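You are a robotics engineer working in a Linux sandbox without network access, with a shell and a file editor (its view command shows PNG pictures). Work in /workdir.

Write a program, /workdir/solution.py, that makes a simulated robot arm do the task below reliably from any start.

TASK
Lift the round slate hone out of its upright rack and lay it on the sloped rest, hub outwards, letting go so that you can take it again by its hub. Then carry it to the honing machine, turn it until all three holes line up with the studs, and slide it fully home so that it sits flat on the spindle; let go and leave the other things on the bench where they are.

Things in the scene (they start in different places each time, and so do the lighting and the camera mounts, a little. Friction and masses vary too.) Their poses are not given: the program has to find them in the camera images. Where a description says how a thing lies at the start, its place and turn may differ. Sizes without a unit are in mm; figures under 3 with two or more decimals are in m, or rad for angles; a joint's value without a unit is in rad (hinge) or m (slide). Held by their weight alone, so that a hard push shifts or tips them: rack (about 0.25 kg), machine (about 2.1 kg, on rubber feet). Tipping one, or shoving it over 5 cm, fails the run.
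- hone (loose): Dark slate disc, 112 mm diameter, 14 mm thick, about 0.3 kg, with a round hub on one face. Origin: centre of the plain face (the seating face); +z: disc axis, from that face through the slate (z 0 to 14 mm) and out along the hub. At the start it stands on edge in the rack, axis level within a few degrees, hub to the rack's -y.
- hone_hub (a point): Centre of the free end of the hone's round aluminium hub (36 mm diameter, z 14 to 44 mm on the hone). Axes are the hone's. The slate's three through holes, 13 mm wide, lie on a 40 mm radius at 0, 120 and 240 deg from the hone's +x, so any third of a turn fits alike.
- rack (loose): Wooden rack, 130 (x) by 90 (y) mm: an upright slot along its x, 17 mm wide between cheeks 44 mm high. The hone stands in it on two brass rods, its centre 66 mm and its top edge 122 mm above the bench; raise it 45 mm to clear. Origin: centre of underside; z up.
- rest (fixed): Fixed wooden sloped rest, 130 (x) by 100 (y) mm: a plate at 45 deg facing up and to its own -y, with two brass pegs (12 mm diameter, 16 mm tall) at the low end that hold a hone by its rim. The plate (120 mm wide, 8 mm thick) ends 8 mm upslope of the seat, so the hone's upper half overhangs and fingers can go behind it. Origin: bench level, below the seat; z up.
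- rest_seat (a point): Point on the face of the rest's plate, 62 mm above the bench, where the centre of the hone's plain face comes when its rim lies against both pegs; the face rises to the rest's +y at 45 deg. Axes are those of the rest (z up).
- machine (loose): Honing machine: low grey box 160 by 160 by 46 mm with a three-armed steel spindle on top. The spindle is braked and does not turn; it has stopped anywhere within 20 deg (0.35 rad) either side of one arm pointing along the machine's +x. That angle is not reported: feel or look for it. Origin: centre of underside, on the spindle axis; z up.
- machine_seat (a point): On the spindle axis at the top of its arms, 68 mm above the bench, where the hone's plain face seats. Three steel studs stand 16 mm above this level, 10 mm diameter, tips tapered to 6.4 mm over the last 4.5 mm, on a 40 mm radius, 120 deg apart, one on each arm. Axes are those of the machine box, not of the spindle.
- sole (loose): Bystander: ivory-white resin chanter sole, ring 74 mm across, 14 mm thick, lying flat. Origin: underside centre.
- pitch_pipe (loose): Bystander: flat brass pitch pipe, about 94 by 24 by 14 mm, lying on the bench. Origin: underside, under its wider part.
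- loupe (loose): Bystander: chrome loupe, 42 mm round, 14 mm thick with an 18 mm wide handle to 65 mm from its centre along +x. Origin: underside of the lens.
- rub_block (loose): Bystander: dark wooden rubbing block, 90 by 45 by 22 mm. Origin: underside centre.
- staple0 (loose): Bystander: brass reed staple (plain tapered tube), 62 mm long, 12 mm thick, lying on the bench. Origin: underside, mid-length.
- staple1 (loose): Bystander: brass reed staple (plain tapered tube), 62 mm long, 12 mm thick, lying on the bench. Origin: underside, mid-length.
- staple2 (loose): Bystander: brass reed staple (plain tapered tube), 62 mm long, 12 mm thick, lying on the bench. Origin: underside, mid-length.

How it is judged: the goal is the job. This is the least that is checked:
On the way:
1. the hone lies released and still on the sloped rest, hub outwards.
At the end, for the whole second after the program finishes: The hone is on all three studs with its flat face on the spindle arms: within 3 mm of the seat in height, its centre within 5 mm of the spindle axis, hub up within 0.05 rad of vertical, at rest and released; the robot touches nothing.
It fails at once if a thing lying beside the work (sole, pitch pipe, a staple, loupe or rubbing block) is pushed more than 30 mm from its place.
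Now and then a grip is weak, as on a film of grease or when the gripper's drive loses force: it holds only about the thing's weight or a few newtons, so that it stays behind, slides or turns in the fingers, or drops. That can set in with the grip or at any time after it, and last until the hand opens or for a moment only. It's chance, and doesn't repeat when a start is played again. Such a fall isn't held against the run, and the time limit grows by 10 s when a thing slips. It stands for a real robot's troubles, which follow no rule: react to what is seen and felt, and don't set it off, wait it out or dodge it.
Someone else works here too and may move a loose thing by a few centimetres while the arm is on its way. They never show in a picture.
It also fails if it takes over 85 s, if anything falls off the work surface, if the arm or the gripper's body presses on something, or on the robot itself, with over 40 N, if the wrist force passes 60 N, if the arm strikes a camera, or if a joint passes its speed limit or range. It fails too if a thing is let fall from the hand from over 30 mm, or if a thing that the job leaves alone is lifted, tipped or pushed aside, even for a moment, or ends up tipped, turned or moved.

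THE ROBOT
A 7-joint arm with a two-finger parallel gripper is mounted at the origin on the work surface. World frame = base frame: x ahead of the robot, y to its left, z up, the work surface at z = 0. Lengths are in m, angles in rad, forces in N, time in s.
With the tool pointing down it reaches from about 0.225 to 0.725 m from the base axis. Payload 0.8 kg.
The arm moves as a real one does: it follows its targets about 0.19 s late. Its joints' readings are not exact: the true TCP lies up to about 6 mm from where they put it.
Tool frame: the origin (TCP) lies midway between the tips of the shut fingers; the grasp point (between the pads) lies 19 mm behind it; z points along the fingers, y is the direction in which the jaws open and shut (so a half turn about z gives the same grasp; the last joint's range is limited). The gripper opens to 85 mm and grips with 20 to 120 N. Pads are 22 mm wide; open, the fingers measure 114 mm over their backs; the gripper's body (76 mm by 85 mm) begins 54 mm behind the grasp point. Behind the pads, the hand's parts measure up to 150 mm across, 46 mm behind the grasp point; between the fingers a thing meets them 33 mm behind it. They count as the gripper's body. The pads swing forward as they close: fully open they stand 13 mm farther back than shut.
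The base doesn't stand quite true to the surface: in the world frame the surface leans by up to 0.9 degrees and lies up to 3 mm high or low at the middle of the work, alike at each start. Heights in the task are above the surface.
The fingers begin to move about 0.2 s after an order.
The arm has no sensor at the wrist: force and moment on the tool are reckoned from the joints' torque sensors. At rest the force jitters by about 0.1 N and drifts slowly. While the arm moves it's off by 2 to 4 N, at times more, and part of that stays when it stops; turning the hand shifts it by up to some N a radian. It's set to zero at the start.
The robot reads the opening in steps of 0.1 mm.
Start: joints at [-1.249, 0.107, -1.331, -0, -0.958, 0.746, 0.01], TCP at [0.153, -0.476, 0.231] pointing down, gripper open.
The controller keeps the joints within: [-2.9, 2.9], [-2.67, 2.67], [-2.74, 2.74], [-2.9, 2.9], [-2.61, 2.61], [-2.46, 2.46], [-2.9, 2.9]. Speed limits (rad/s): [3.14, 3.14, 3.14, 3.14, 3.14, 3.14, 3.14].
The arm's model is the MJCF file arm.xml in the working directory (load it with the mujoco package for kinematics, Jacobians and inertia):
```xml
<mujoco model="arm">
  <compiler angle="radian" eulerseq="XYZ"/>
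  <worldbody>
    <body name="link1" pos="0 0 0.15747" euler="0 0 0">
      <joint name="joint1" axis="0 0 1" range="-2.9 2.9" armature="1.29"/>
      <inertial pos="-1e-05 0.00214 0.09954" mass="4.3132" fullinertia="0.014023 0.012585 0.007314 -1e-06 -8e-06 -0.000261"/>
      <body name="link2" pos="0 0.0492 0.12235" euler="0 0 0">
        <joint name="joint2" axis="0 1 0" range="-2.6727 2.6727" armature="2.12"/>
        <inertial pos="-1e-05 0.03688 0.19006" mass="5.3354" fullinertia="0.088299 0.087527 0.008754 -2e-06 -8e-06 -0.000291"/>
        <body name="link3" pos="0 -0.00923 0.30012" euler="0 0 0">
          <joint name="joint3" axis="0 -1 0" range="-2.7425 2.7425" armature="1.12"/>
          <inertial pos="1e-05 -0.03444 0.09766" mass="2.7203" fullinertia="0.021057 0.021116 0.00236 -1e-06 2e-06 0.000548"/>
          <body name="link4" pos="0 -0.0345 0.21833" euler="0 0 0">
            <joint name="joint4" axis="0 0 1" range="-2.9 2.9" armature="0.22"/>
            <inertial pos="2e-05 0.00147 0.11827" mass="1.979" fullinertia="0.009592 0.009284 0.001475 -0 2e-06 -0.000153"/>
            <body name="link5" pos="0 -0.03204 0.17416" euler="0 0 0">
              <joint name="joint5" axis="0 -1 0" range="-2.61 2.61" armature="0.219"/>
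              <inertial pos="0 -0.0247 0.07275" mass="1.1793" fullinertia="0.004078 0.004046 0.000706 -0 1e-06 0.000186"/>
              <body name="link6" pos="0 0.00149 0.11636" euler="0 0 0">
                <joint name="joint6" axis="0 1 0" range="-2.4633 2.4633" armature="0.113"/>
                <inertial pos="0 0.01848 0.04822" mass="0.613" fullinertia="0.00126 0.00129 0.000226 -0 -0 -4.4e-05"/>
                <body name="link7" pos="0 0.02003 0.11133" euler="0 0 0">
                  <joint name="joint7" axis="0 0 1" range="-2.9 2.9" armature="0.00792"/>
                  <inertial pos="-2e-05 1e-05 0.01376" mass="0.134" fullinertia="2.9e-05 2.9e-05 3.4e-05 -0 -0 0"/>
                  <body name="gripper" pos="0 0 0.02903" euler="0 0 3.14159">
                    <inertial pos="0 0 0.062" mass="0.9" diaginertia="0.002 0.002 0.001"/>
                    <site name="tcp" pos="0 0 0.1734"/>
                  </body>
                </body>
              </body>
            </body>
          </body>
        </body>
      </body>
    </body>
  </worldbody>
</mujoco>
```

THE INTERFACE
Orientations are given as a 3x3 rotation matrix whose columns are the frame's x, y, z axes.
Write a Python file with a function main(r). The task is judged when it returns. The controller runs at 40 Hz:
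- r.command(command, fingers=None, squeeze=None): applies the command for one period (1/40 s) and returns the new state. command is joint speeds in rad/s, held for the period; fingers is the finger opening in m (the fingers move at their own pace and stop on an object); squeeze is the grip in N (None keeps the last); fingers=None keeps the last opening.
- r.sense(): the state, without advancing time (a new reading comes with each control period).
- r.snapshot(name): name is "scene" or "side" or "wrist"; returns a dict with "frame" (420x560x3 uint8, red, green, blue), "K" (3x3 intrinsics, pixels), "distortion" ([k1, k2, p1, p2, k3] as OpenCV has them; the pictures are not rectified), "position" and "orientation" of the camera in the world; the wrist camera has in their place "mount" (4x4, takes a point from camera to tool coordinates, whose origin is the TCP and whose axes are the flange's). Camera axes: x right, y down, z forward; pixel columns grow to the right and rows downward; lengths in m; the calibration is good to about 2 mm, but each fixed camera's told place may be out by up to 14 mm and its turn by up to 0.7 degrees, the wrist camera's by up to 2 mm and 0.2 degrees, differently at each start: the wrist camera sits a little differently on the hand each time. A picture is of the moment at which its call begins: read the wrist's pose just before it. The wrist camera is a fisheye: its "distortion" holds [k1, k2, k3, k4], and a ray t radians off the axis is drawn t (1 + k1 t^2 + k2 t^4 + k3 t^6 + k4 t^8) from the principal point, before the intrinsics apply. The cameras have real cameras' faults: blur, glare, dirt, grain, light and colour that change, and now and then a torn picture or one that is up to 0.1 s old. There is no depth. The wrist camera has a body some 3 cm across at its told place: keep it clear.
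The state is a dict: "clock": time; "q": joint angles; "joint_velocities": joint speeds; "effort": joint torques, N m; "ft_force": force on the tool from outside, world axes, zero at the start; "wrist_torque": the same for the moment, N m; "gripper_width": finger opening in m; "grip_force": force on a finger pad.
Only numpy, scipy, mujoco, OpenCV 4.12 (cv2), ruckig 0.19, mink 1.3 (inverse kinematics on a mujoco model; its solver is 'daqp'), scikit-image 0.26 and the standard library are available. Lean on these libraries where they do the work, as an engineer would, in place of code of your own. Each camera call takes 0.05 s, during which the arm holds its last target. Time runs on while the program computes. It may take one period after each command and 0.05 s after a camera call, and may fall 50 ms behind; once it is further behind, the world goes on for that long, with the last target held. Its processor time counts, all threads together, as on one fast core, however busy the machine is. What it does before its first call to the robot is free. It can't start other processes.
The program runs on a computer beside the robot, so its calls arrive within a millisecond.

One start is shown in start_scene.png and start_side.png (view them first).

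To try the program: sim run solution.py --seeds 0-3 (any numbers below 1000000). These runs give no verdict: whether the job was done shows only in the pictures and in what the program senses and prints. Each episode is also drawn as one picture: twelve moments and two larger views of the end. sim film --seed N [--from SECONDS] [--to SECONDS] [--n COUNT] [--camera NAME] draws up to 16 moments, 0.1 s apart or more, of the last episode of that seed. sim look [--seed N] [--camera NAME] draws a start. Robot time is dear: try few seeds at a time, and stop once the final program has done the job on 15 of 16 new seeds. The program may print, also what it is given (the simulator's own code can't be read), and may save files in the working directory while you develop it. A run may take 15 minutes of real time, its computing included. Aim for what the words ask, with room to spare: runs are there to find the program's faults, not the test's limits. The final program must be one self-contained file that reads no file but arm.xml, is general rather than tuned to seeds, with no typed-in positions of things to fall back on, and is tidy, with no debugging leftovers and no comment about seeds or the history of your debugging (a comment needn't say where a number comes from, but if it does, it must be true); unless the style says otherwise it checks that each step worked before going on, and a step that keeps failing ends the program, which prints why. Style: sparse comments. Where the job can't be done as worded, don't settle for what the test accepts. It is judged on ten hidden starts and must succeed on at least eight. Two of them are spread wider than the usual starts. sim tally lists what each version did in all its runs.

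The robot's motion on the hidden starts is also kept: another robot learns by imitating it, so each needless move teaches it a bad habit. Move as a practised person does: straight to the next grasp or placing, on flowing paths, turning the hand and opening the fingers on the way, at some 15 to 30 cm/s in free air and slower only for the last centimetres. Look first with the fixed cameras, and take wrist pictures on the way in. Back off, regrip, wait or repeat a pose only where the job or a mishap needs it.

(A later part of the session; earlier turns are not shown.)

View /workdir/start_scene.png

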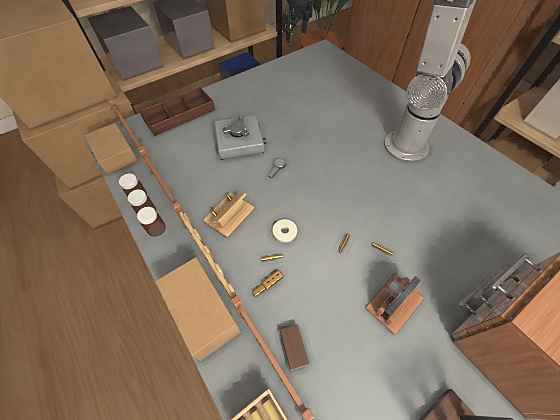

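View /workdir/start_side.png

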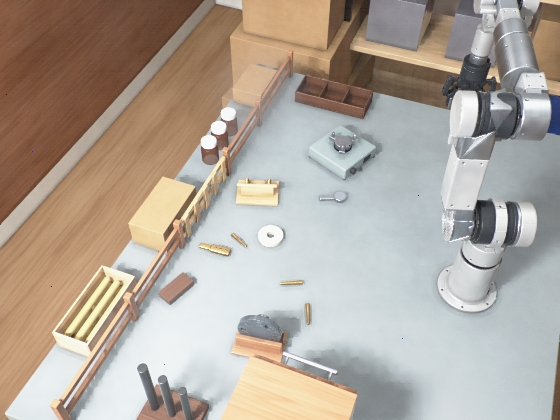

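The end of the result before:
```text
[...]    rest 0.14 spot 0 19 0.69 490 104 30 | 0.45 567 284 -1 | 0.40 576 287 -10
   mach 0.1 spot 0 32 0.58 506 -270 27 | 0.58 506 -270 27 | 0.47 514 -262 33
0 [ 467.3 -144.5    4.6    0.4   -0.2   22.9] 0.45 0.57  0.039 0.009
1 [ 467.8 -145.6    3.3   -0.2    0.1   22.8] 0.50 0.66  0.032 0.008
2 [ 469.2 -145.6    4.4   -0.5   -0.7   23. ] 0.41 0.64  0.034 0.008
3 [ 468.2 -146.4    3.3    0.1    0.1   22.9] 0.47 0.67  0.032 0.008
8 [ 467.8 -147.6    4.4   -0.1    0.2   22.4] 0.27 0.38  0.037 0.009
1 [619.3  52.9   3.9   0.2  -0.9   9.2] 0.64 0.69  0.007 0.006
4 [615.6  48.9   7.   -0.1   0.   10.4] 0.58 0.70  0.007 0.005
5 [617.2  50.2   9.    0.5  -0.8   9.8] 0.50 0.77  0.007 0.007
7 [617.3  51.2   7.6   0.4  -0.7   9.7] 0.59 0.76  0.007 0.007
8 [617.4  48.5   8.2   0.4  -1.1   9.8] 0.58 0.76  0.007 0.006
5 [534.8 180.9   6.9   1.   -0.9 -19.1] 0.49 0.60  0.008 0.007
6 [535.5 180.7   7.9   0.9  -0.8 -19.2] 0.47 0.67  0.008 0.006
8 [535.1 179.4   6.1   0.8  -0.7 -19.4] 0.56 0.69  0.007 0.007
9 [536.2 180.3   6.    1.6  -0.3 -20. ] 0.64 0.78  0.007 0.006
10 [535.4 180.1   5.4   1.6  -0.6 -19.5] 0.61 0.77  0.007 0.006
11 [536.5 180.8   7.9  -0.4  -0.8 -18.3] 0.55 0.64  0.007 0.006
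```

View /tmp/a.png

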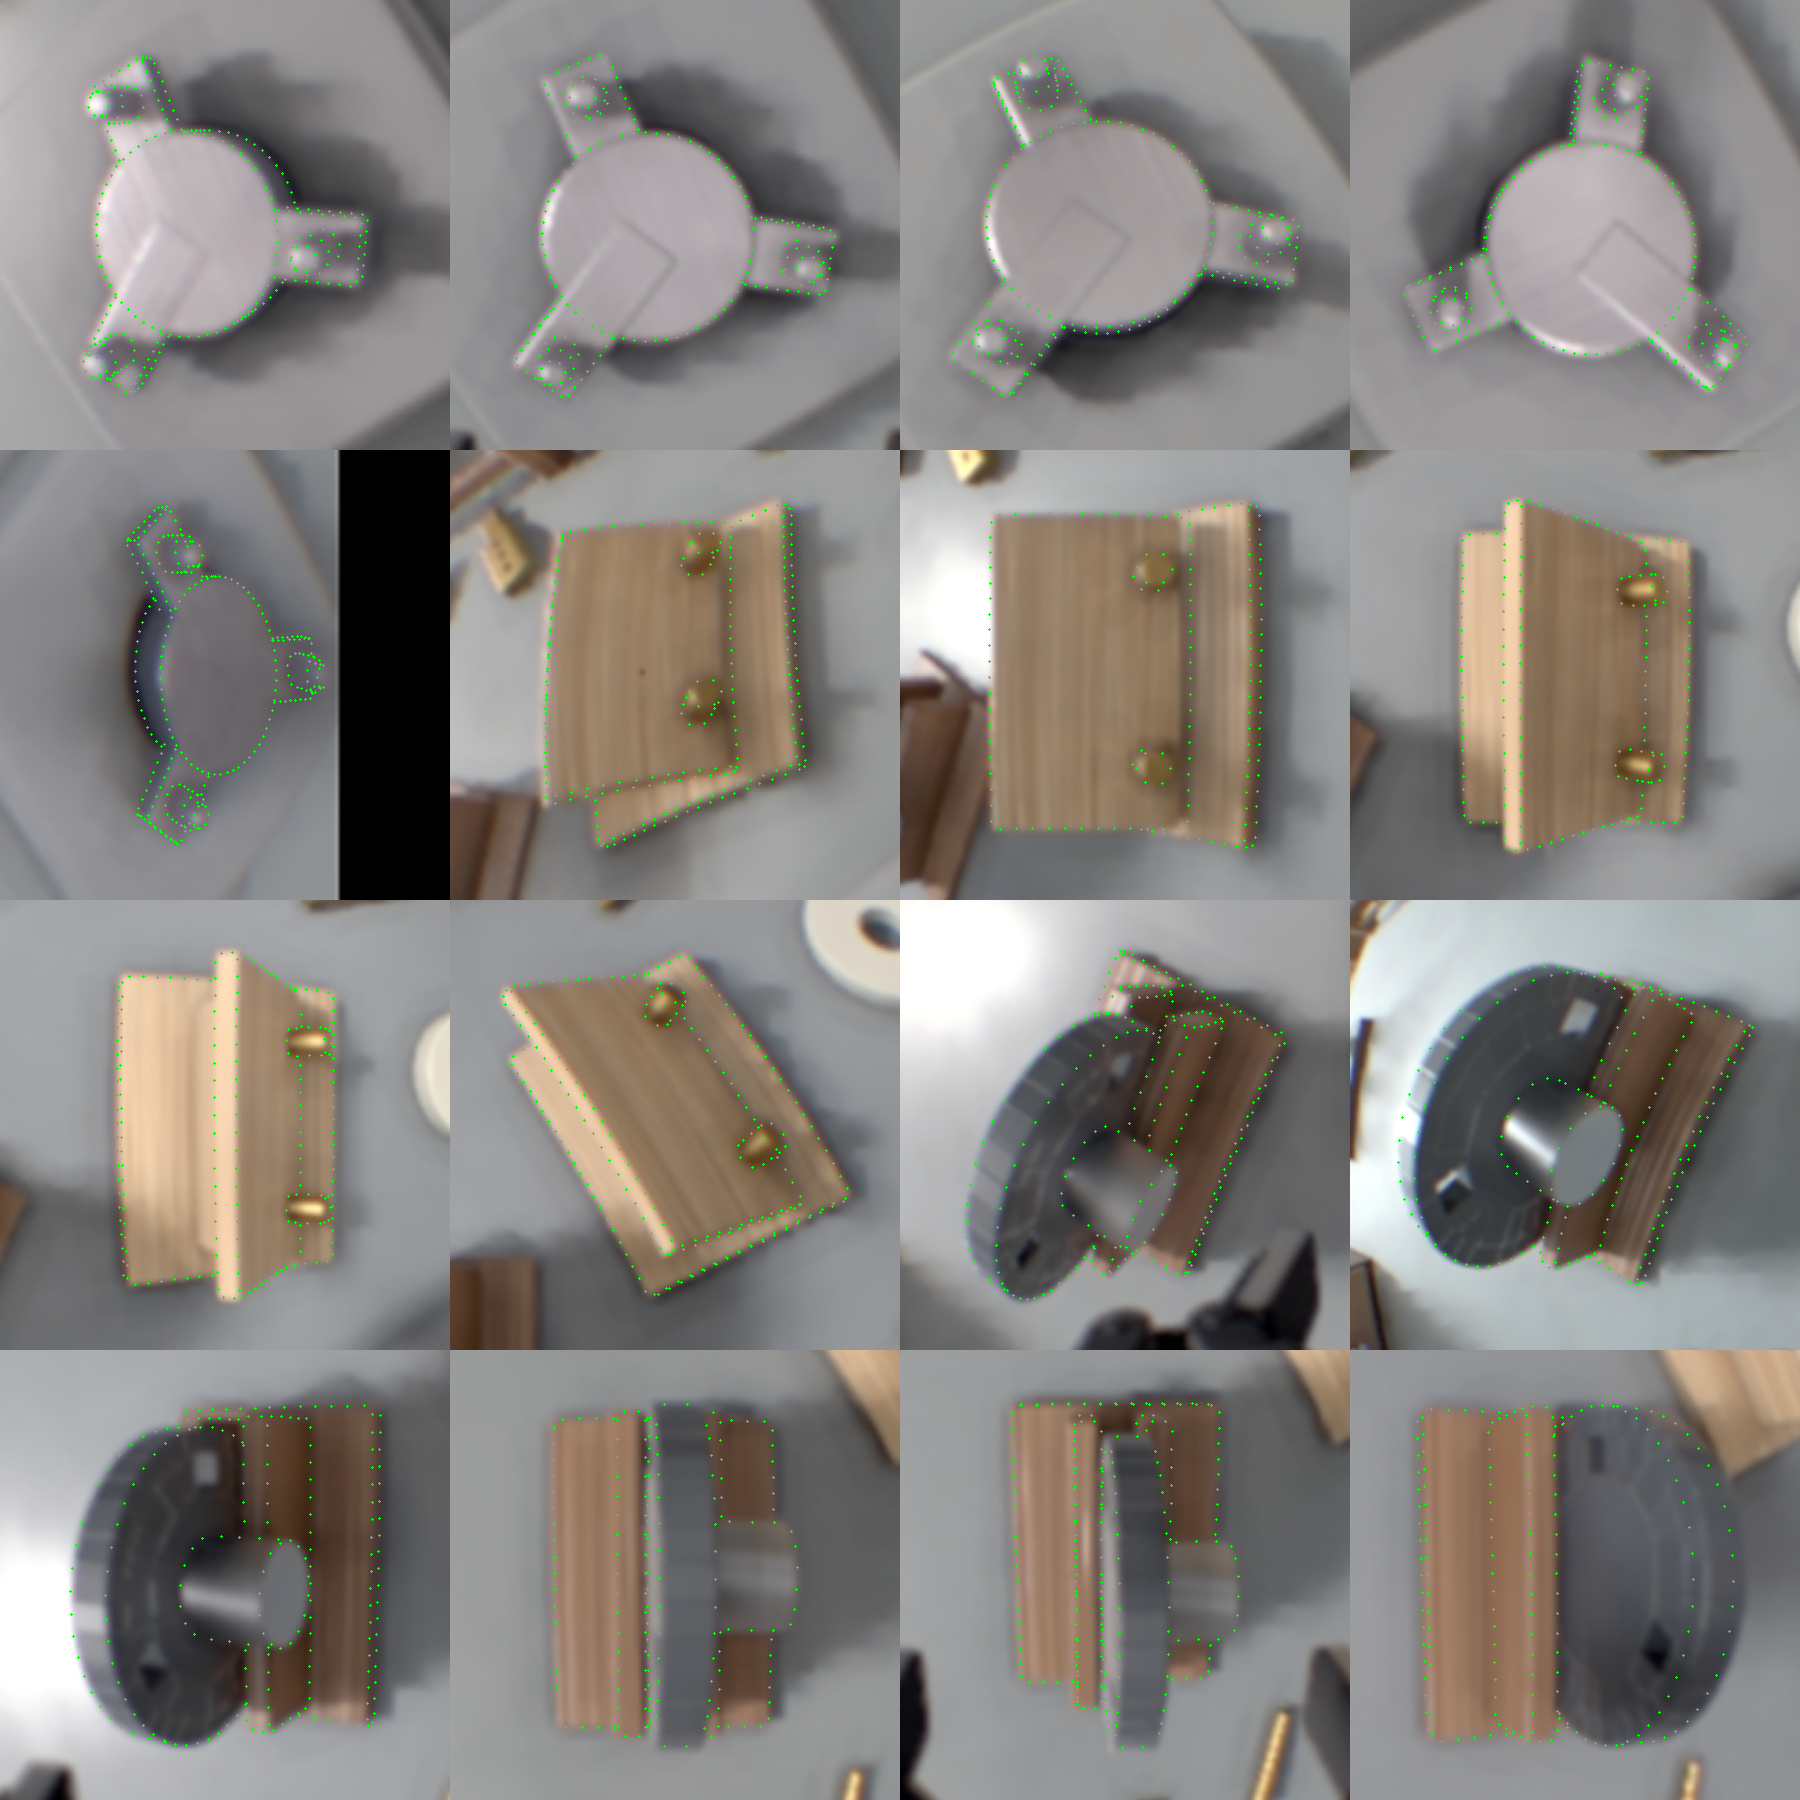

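```bash
cd /workdir; export OMP_NUM_THREADS=1 OPENBLAS_NUM_THREADS=1
sed -i 's/(-66, 8)/(-64, 8)/' dev/p1_vision.py
cat > dev/p2_arm.py <<'E'


# ---------------------------------------------------------------- motion

PERIOD = 1 / 40
HOME = np.array([-1.249, 0.107, -1.331, 0, -0.958, 0.746, 0.01])
LEVER = 0.2  # metres of path that a radian of turning counts for
CRUISE, CREEP, ACCELERATION = 0.28, 0.012, 0.6


class Arm:
    def __init__(self, robot):
        self.model = mujoco.MjModel.from_xml_path('arm.xml')
        self.data = mujoco.MjData(self.model)
        self.solver = mink.Configuration(self.model)
        self.reach = mink.FrameTask('tcp', 'site', 1.0, 0.3)
        self.posture = mink.PostureTask(self.model, [0, 0, 0, 0, 2e-3, 2e-3, 0], gain=0.03)
        self.posture.set_target(HOME)
        self.limits = [mink.ConfigurationLimit(self.model, min_distance_from_limits=0.06)]
        self.robot = robot
        self.read(robot.sense())
        self.sent = (HOME if np.allclose(HOME, self.state['q'], atol=0.03) else self.state['q']).copy()
        self.goal = self.sent.copy()
        self.fingers = self.squeeze = None

    def forward(self, q):
        self.data.qpos[:] = q
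        mujoco.mj_kinematics(self.model, self.data)
        T = pose(self.data.site_xpos[0])
        T[:3, :3] = self.data.site_xmat[0].reshape(3, 3)
        return T

    def solve(self, T, q, rounds=2):
        self.solver.update(q)
        self.reach.set_target(mink.SE3.from_matrix(T))
        for _ in range(rounds):
            step = mink.solve_ik(self.solver, [self.reach, self.posture], 1, 'daqp', 1e-5, limits=self.limits)
            self.solver.integrate_inplace(step, 1)
        return self.solver.q.copy()

    def read(self, state):
        self.state, self.clock = state, state['clock']
        self.tool, self.width = self.forward(state['q']), state['gripper_width']
        self.force = np.array(state['ft_force'])

    def tick(self):
        speed = (self.goal - self.sent) / PERIOD
        speed /= max(1, np.abs(speed).max() / 2.6)
        self.sent += speed * PERIOD
        self.read(self.robot.command(speed, fingers=self.fingers, squeeze=self.squeeze))

    def wait(self, seconds):
        end = self.clock + seconds
        while self.clock < end:
            self.tick()

    def look(self):
        self.read(self.robot.sense())
        view = View(self.robot.snapshot('wrist'), self.tool, self.width)
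        view.earlier = self.forward(self.state['q'] - 0.1 * np.array(self.state['joint_velocities']))
        return view

    def look_fixed(self):
        views = []
        for name in ('scene', 'side'):
            shots = [self.robot.snapshot(name) for _ in range(3)]
            a, b, c = (shot['frame'] for shot in shots)
            views.append(View(dict(shots[0], frame=np.clip(a, np.minimum(b, c), np.maximum(b, c)))))
        return views


class Glide:
    """A rounded path from the present target past the vias; it can be re-aimed while under way.

    Iterating runs one control period at a time. The last `gently` metres are crept.
    """

    U = np.linspace(0, 1, 160)

    def __init__(self, arm, vias, gently=0.0, cruise=CRUISE):
        self.arm, self.gently, self.cruise = arm, gently, cruise
        self.start = arm.forward(arm.goal)
        self.aim(vias)
        self.knots, self.eased = self.wanted.copy(), self.wanted.copy()
        degree = min(2, len(vias))
        breaks = np.r_[[0] * degree, np.linspace(0, 1, len(vias) + 2 - degree), [1] * degree]
        self.basis = BSpline(breaks, np.eye(len(vias) + 1), degree)
        self.table = self.basis(self.U)
        self.u, self.speed, self.left = 0.0, 0.0, np.inf

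    def aim(self, vias):
        poses = np.array([self.start, *vias])
        quats = Rotation.from_matrix(poses[:, :3, :3]).as_quat()
        for k in range(1, len(quats)):
            quats[k] *= 1 if quats[k] @ quats[k - 1] >= 0 else -1
        self.wanted = np.hstack([poses[:, :3, 3], 2 * LEVER * quats])

    def advance(self, dt, brake=False):
        self.eased += (self.wanted - self.eased) * (1 - np.exp(-dt / 0.07))
        change = (self.eased - self.knots) * (1 - np.exp(-dt / 0.07))
        self.knots += change / max(1, norm(self.basis(self.u) @ change) / (0.18 * dt))
        pending = norm(self.wanted[-1] - self.knots[-1])
        chords = np.diff(self.table @ self.knots, axis=0)
        lengths = np.linalg.norm(chords, axis=1) + 1e-9
        along = np.r_[0, np.cumsum(lengths)]
        here = np.interp(self.u, self.U, along)
        bend = np.linalg.norm(np.diff(unit(chords), axis=0), axis=1) / lengths[1:]
        limit = np.minimum(self.cruise, np.r_[1, np.sqrt(1.5 * ACCELERATION / (bend + 1e-9)), 0])
        limit[along > along[-1] - self.gently] = CREEP
        ahead = slice(min(np.searchsorted(along, here), len(along) - 1), None)
        gap = np.maximum(along[ahead] - here - self.speed * dt, 0)
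        allowed = max(np.sqrt(limit[ahead] ** 2 + 1.4 * ACCELERATION * gap).min(), CREEP)
        if brake or pending > 3 * MM + 0.2 * max(self.left - 0.06, 0):
            allowed = 0
        self.speed += np.clip(allowed - self.speed, -2 * ACCELERATION * dt, ACCELERATION * dt)
        here = min(here + self.speed * dt, along[-1])
        self.u, self.left = np.interp(here, along, self.U), along[-1] - here
        point = self.basis(self.u) @ self.knots
        self.arm.goal = self.arm.solve(pose(point[:3], Rotation.from_quat(point[3:]).as_rotvec()), self.arm.goal)
        return self.left > 0 or pending > 0.3 * MM

    def __iter__(self):
        dt = PERIOD
        while self.advance(dt):
            self.arm.tick()
            before = self.arm.clock
            yield self.left
            # Make up for the time that the target stood still during a picture.
            dt = PERIOD + min(self.arm.robot.sense()['clock'] - before, 2 * PERIOD)
        self.arm.tick()

    def stop(self):
        while self.speed > 0:
            self.advance(PERIOD, brake=True)
            self.arm.tick()
E
cat > dev/p3_task.py <<'E'


RIM = shift(0, 25, 7) @ turn(X, 90 * DEG)
def up(T, mm): return shift(z=mm) @ T
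def f(T): return np.round(np.r_[T[:3,3]*1e3,Rotation.from_matrix(T[:3,:3]).as_euler('xyz',degrees=True)],1).tolist()
def loc(name, v, shape, T, yaws, reach):
    s, fo = v.sweep(shape, yawed(T, yaws), grid(reach, 2.5), 1.0, most=90)
    T0 = fo[s.argmax()]; pr = up(on_bench(*T0[:2,3], heading(T0[:,0])),4)
    T1, info, sc = v.fit(shape, T0, spread(20, 4, .7, 10), pr)
    print(name, f(T1), round(sc,2), round(norm(minus(v.tool,v.earlier)[:3])*10,2))
    return T1 if sc > .33 else T
def close(arm):
    arm.fingers, arm.squeeze = 0, 70
    arm.wait(1.0); print('grip', arm.width, arm.state['grip_force'])
def main(r):
    arm = Arm(r)
    vs = arm.look_fixed(); w = wood_spots(vs[0])
    rest = survey(vs, REST, w, range(-80, 81, 10))[0][1]
    rack = survey(vs, RACK, w, range(-80, 81, 10))[0][1]
    mach = survey(vs, MACHINE, steel_spots(vs[0]), range(-45, 45, 9))[0][1]
    print(f(rack), f(rest), f(mach))
    route = lambda: [up(rack @ IN_RACK @ RIM, h) for h in (100, 35, 0)]
    g = Glide(arm, route()); t = arm.clock; arm.fingers = .05; spin = mach
    for left in g:
        if arm.clock > t + .3:
            v = arm.look(); t = arm.clock
            if arm.tool[1,3] < mach[1,3]+.08: mach = loc('mach', v, MACHINE, mach, (-5,0,5), 50); spin = loc('spin', v, SPINDLE, mach, range(-60,60,8), 8)
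            elif arm.tool[1,3] < rest[1,3] and left>.22: rest = loc('rest', v, REST, rest, (-4,0,4), 35)
            else: rack = loc('rack', v, RACK, rack, (-8,-4,0,4,8), 50); g.aim(route())
    close(arm)
    held = inv(RIM)
    def inhand(v, shape):
        T,_,sc = v.fit(shape, v.tool@held, spread(3,3,2,2)); print('  held', f(inv(v.tool)@T), round(sc,2)); return inv(v.tool)@T
    held = inhand(arm.look(), DISC)
    S = arm.forward(arm.goal)
    route = lambda: [up(S, 35), up(S, 85)] + [up(rest @ ON_REST @ inv(held), h) for h in (80, 25, -4)]
    def touch(g, base):
        if g.left > g.gently-.001: base[:] = arm.force; return False
        if (arm.force-base)[2] > 5:
            print('touch', g.left, arm.force-base); arm.goal = arm.solve(arm.tool, arm.goal); return True
    g = Glide(arm, route(), .009); base = np.zeros(3)
    for left in g:
        if arm.clock > t + .3 and left > .012:
            v = arm.look(); t = arm.clock; inhand(v, DISC); v.screens = [(DISC, v.tool@held)]
            rest = loc('rest', v, REST, rest, (0,), 10); g.aim(route())
        if touch(g, base): break
    print('placed', f(inv(rest@ON_REST)@arm.tool@held))
    arm.fingers = .04; arm.wait(.6)
    H = rest @ ON_REST
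    phi = np.clip(wrap(heading(mach[:3,3]-rest[:3,3]) - heading(rest[:,0])) + 15*DEG, -110*DEG, -45*DEG)
    HUB = shift(z=17) @ turn(Z, phi) @ turn(X, np.pi)
    def route():
        d = minus(HUB, RIM)[3:]
        def via(p, k): T = plus(RIM, np.r_[0,0,0,k*d]); T[:3,3] = np.array(p)*MM; return H@T
        return [via((0,55,7),0), via((0,85,10),.05), via((0,70,75),.5), via((0,0,100),1), via((0,0,45),1), H@HUB]
    g = Glide(arm, route()); hone = H
    for left in g:
        if g.u > .35: arm.fingers = .065
        if arm.clock > t + .3:
            v = arm.look(); t = arm.clock
            T,_,sc = v.fit(DISC, H, spread(3,3,1,1)); print('onrest', f(inv(rest@ON_REST)@T), round(sc,2))
            if g.u>.5 and sc>.4: H = T; g.aim(route())
    close(arm)
    v = arm.look(); held = inv(HUB); held = inhand(v, DISC)
    s, fo = v.sweep(HONE, yawed(v.tool@held, range(-60,60,2)), np.zeros((1,3)), 1, most=1000); print(np.round(s,2))
    held = inv(v.tool)@fo[s.argmax()]; held = inhand(v, HONE)
    S = arm.forward(arm.goal); want = heading(rest[:,0]) + phi
    def route():
        G = min((spin@ON_SPINDLE@T@inv(held) for T in THIRDS), key=lambda G: abs(wrap(heading(G[:,0])-want)))
        mid = up(G, 55); mid[:2,3] += .7*(S[:2,3]-G[:2,3])
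        return [up(S,20), up(S,55), mid, up(G,55), up(G,25), up(G,-4)]
    g = Glide(arm, route(), .025, .2)
    for left in g:
        if arm.clock > t + .2 and left > .03:
            v = arm.look(); t = arm.clock; held = inhand(v, HONE); v.screens = [(DISC, v.tool@held)]
            if norm(v.tool[:2,3]-spin[:2,3])>.06: spin = loc('spin', v, SPINDLE, spin, (-5,0,5), 30)
            g.aim(route())
        if touch(g, base): break
    print('seated', f(inv(spin@ON_SPINDLE)@arm.tool@held))
    arm.fingers = .065; arm.wait(.6)
    for _ in Glide(arm, [up(arm.tool, 70)]): pass
    arm.wait(.3); arm.look()
E
cat > dev/harness.py <<'E'


_main = main
def main(r):
    import pickle, time, traceback
    class Rec:
        def __init__(s): s.log=[]; s.pics=[]
        def sense(s): return r.sense()
        def command(s,c,fingers=None,squeeze=None):
            st=r.command(c,fingers=fingers,squeeze=squeeze); s.log.append((st,np.array(c),fingers)); return st
        def snapshot(s,n):
            st=r.sense(); c=r.snapshot(n); s.pics.append((n,st,c)); return c
    rec=Rec()
    try: _main(rec)
    except Exception: print(traceback.format_exc())
    finally:
        fn='data/r_%d.pkl'%time.time_ns(); pickle.dump((rec.log,rec.pics),open(fn,'wb')); print(fn)
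E
cat > dev/go.sh <<'E'
cd /workdir; cat dev/p1_vision.py dev/p2_arm.py dev/p3_task.py > solution.py; cat solution.py $EXTRA dev/harness.py > dev/trial.py
sim run dev/trial.py --seeds $1 > /tmp/o
python3 - <<'P'
import re,os
t=open('/tmp/o').read()
for b in re.split(r'(?m)^(?=seed \d+:)',t):
    m=re.match(r'seed (\d+):.*?(data/r_\d+.pkl)',b,re.S)
    if m: os.rename(m[2],f'data/run{m[1]}.pkl'); open(f'data/run{m[1]}.txt','w').write(b)
P
cat /tmp/o
E
bash dev/go.sh 3
```

```text
seed 3: ran (20.15 s, 0.38 s of it while the program computed)
  peaks (forces smoothed over 0.04 s; joint_speed as a share of its limit): {'wrist_N': 5.22, 'joint_speed': 0.37}; upsets: ['machine was moved 25 mm at 2.0 s']
  printed:
    [537.4, 175.5, 0.0, 0.0, -0.0, -19.5] [618.8, 43.5, -0.0, 0.0, -0.0, 9.3] [483.1, -165.9, 0.0, -0.0, -0.0, 31.1]
    mach [477.2, -167.4, 5.2, -0.9, -0.1, 31.5] 0.61 0.0
    spin [475.7, -172.3, 6.2, -0.1, 0.0, 22.5] 0.21 0.0
    mach [477.0, -168.2, 5.1, -1.3, -0.3, 31.6] 0.63 0.11
    spin [476.1, -171.0, 4.4, -0.4, 0.2, 21.1] 0.25 0.11
    mach [481.2, -161.5, -0.5, 0.3, -0.4, 32.7] 0.64 0.27
    spin [476.1, -171.4, 4.7, -0.0, 0.3, 21.1] 0.29 0.27
    mach [481.4, -164.0, 1.3, 0.2, -0.7, 32.0] 0.59 0.3
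    spin [475.8, -171.5, 6.9, 0.4, 0.2, 20.4] 0.24 0.3
    mach [483.8, -163.6, -0.4, -0.1, -1.4, 31.6] 0.57 0.3
    spin [479.8, -173.2, 2.2, 0.2, 0.3, 42.3] 0.21 0.3
    mach [471.8, -142.1, 0.9, 0.1, -1.2, 31.3] 0.65 0.29
    spin [467.9, -138.7, 4.0, 0.1, 0.0, 25.8] 0.3 0.29
    mach [469.1, -144.0, -0.0, 0.5, 0.0, 31.4] 0.61 0.29
    spin [470.1, -143.9, 5.5, 0.1, 0.2, 20.6] 0.36 0.29
    rest [623.0, 50.7, -5.7, 0.2, -0.5, 8.8] 0.69 0.28
    rack [539.5, 190.0, 4.3, 0.5, -0.7, -19.8] 0.45 0.28
    rack [533.7, 174.2, 6.5, 0.3, -0.6, -19.1] 0.4 0.26
    rack [541.9, 177.9, 6.6, 1.4, 0.4, -18.9] 0.53 0.09
    rack [535.7, 179.9, 7.4, 0.9, -0.6, -18.2] 0.7 0.07
    rack [535.8, 180.3, 6.5, 1.7, -0.6, -19.4] 0.73 0.06
    rack [536.5, 180.4, 8.7, 1.9, -0.6, -19.7] 0.74 0.1
    grip 0.012879999999999999 71.37070474149368
      held [0.4, -9.2, 23.0, -87.5, -0.0, 1.2] 0.76
      held [0.6, -9.5, 22.0, -87.3, -0.0, 1.4] 0.75
    rest [618.4, 48.9, 8.3, 0.0, -0.5, 9.3] 0.78 0.0
      held [0.3, -9.6, 20.6, -87.7, 0.0, -0.4] 0.72
    rest [618.4, 48.7, 8.4, -0.0, -0.6, 9.3] 0.77 0.12
      held [0.5, -8.8, 22.1, -89.8, -0.0, 0.4] 0.84
    rest [618.3, 49.1, 9.0, 0.1, -0.6, 9.5] 0.72 0.11
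      held [0.1, -9.0, 22.8, -88.4, -0.0, 0.8] 0.74
    rest [618.3, 50.7, 10.6, -0.0, -0.6, 9.6] 0.58 0.14
      held [-0.0, -8.5, 22.8, -90.3, -0.0, 0.8] 0.84
    rest [617.5, 54.2, 9.2, -0.3, 0.1, 9.5] 0.53 0.16
      held [0.2, -8.7, 22.7, -89.7, -0.0, 1.0] 0.59
    rest [617.1, 52.3, 8.9, 0.5, -0.9, 9.3] 0.74 0.12
      held [-0.0, -8.7, 23.4, -90.1, -0.0, 0.6] 0.79
    rest [617.3, 48.5, 3.0, -0.2, -0.6, 9.5] 0.76 0.12
      held [-0.1, -8.7, 23.5, -90.0, -0.0, 0.6] 0.69
    rest [617.0, 51.0, 7.4, 0.2, -0.6, 9.6] 0.83 0.08
    touch 0.0034438552765428954 [-1.61908484  2.39796828  5.34655587]
    placed [1.1, 3.3, 3.3, -0.2, -0.1, 0.2]
    onrest [0.2, 1.5, 0.3, -0.4, -0.3, 0.0] 0.8
    onrest [0.3, -0.1, 0.3, -0.3, -0.5, 0.0] 0.81
    onrest [-0.2, -0.2, 0.1, 0.2, -0.3, -0.0] 0.65
    onrest [-2.3, -0.5, 2.7, 1.0, -2.1, -0.0] 0.66
    onrest [0.0, -0.6, 0.8, 0.9, -0.7, -0.0] 0.68
    onrest [1.2, 0.0, 2.7, -0.6, -0.5, 0.0] 0.75
    onrest [0.4, -2.1, 3.2, -0.4, -0.6, 0.0] 0.73
    onrest [-1.1, -2.9, 2.1, -0.8, 0.2, -0.0] 0.73
    onrest [-1.5, -3.7, -0.6, -1.8, 0.1, -0.0] 0.69
    onrest [-0.8, -3.7, 2.6, -2.0, -0.3, 0.0] 0.6
    grip 0.034019999999999995 71.67760133743286
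      held [-0.1, -0.7, 16.8, -179.4, 0.2, -110.0] 0.55
    [0.43 0.41 0.42 0.42 0.41 0.41 0.41 0.41 0.42 0.42 0.41 0.4  0.4  0.41
     0.43 0.44 0.44 0.44 0.42 0.43 0.43 0.43 0.44 0.44 0.45 0.45 0.45 0.45
     0.47 0.48 0.5  0.5  0.49 0.48 0.47 0.46 0.46 0.46 0.46 0.46 0.46 0.46
     0.46 0.47 0.46 0.45 0.45 0.45 0.44 0.44 0.43 0.43 0.43 0.44 0.45 0.44
     0.43 0.42 0.42 0.43]
      held [-0.3, -0.7, 16.7, -179.2, 0.2, -110.5] 0.58
      held [-0.3, -0.8, 16.6, -179.2, 0.2, -110.5] 0.59
    spin [470.5, -148.0, 4.0, -0.0, -0.3, 23.7] 0.42 0.0
      held [-0.1, -0.7, 16.8, -179.5, 0.1, -110.5] 0.57
    spin [469.2, -148.6, 3.4, -0.5, -0.2, 23.6] 0.41 0.03
      held [-0.6, -0.6, 16.8, -179.0, 0.0, -110.6] 0.61
    spin [470.8, -147.6, 4.2, -0.3, -0.2, 24.4] 0.31 0.14
      held [-0.9, -0.6, 16.6, -178.5, 0.1, -110.5] 0.7
    spin [483.6, -144.7, 3.3, -0.0, 0.1, 27.4] 0.26 0.08
      held [-0.6, -0.6, 16.5, -178.6, 0.0, -110.2] 0.74
    spin [472.0, -149.2, 6.7, 0.1, 0.3, 24.6] 0.25 0.09
      held [-0.7, -0.7, 16.5, -178.6, -0.1, -110.0] 0.78
    spin [467.5, -150.7, 5.3, -0.3, 0.5, 24.8] 0.32 0.1
      held [-0.5, -0.8, 16.4, -178.3, 0.2, -113.2] 0.79
    spin [492.4, -140.1, 5.1, -0.1, 0.3, 19.2] 0.24 0.13
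      held [-0.5, -0.7, 16.3, -178.4, 0.4, -113.6] 0.79
    spin [467.0, -148.9, 2.7, 0.1, -0.1, 23.8] 0.31 0.19
      held [-0.6, -0.7, 16.3, -178.4, 0.3, -113.7] 0.79
    spin [468.2, -147.7, 4.0, -0.3, 0.2, 21.3] 0.4 0.2
      held [-0.6, -0.8, 16.2, -178.5, 0.4, -113.5] 0.8
    spin [468.1, -146.6, 3.7, 0.0, 0.2, 22.3] 0.31 0.23
      held [-0.6, -0.7, 16.0, -178.5, 0.9, -112.3] 0.78
      held [-0.6, -0.7, 16.2, -178.6, 0.6, -114.3] 0.79
      held [-0.6, -0.6, 16.4, -178.7, 0.7, -114.7] 0.78
    touch 0.01748031883249318 [0.35255362 1.88243896 5.12774984]
    seated [0.4, 0.1, 17.3, -0.0, -0.0, 0.2]
    data/r_1799217116238217012.pkl
seed 3 drawn, picture: /workdir/pics/film_18_3.png
1 run
```

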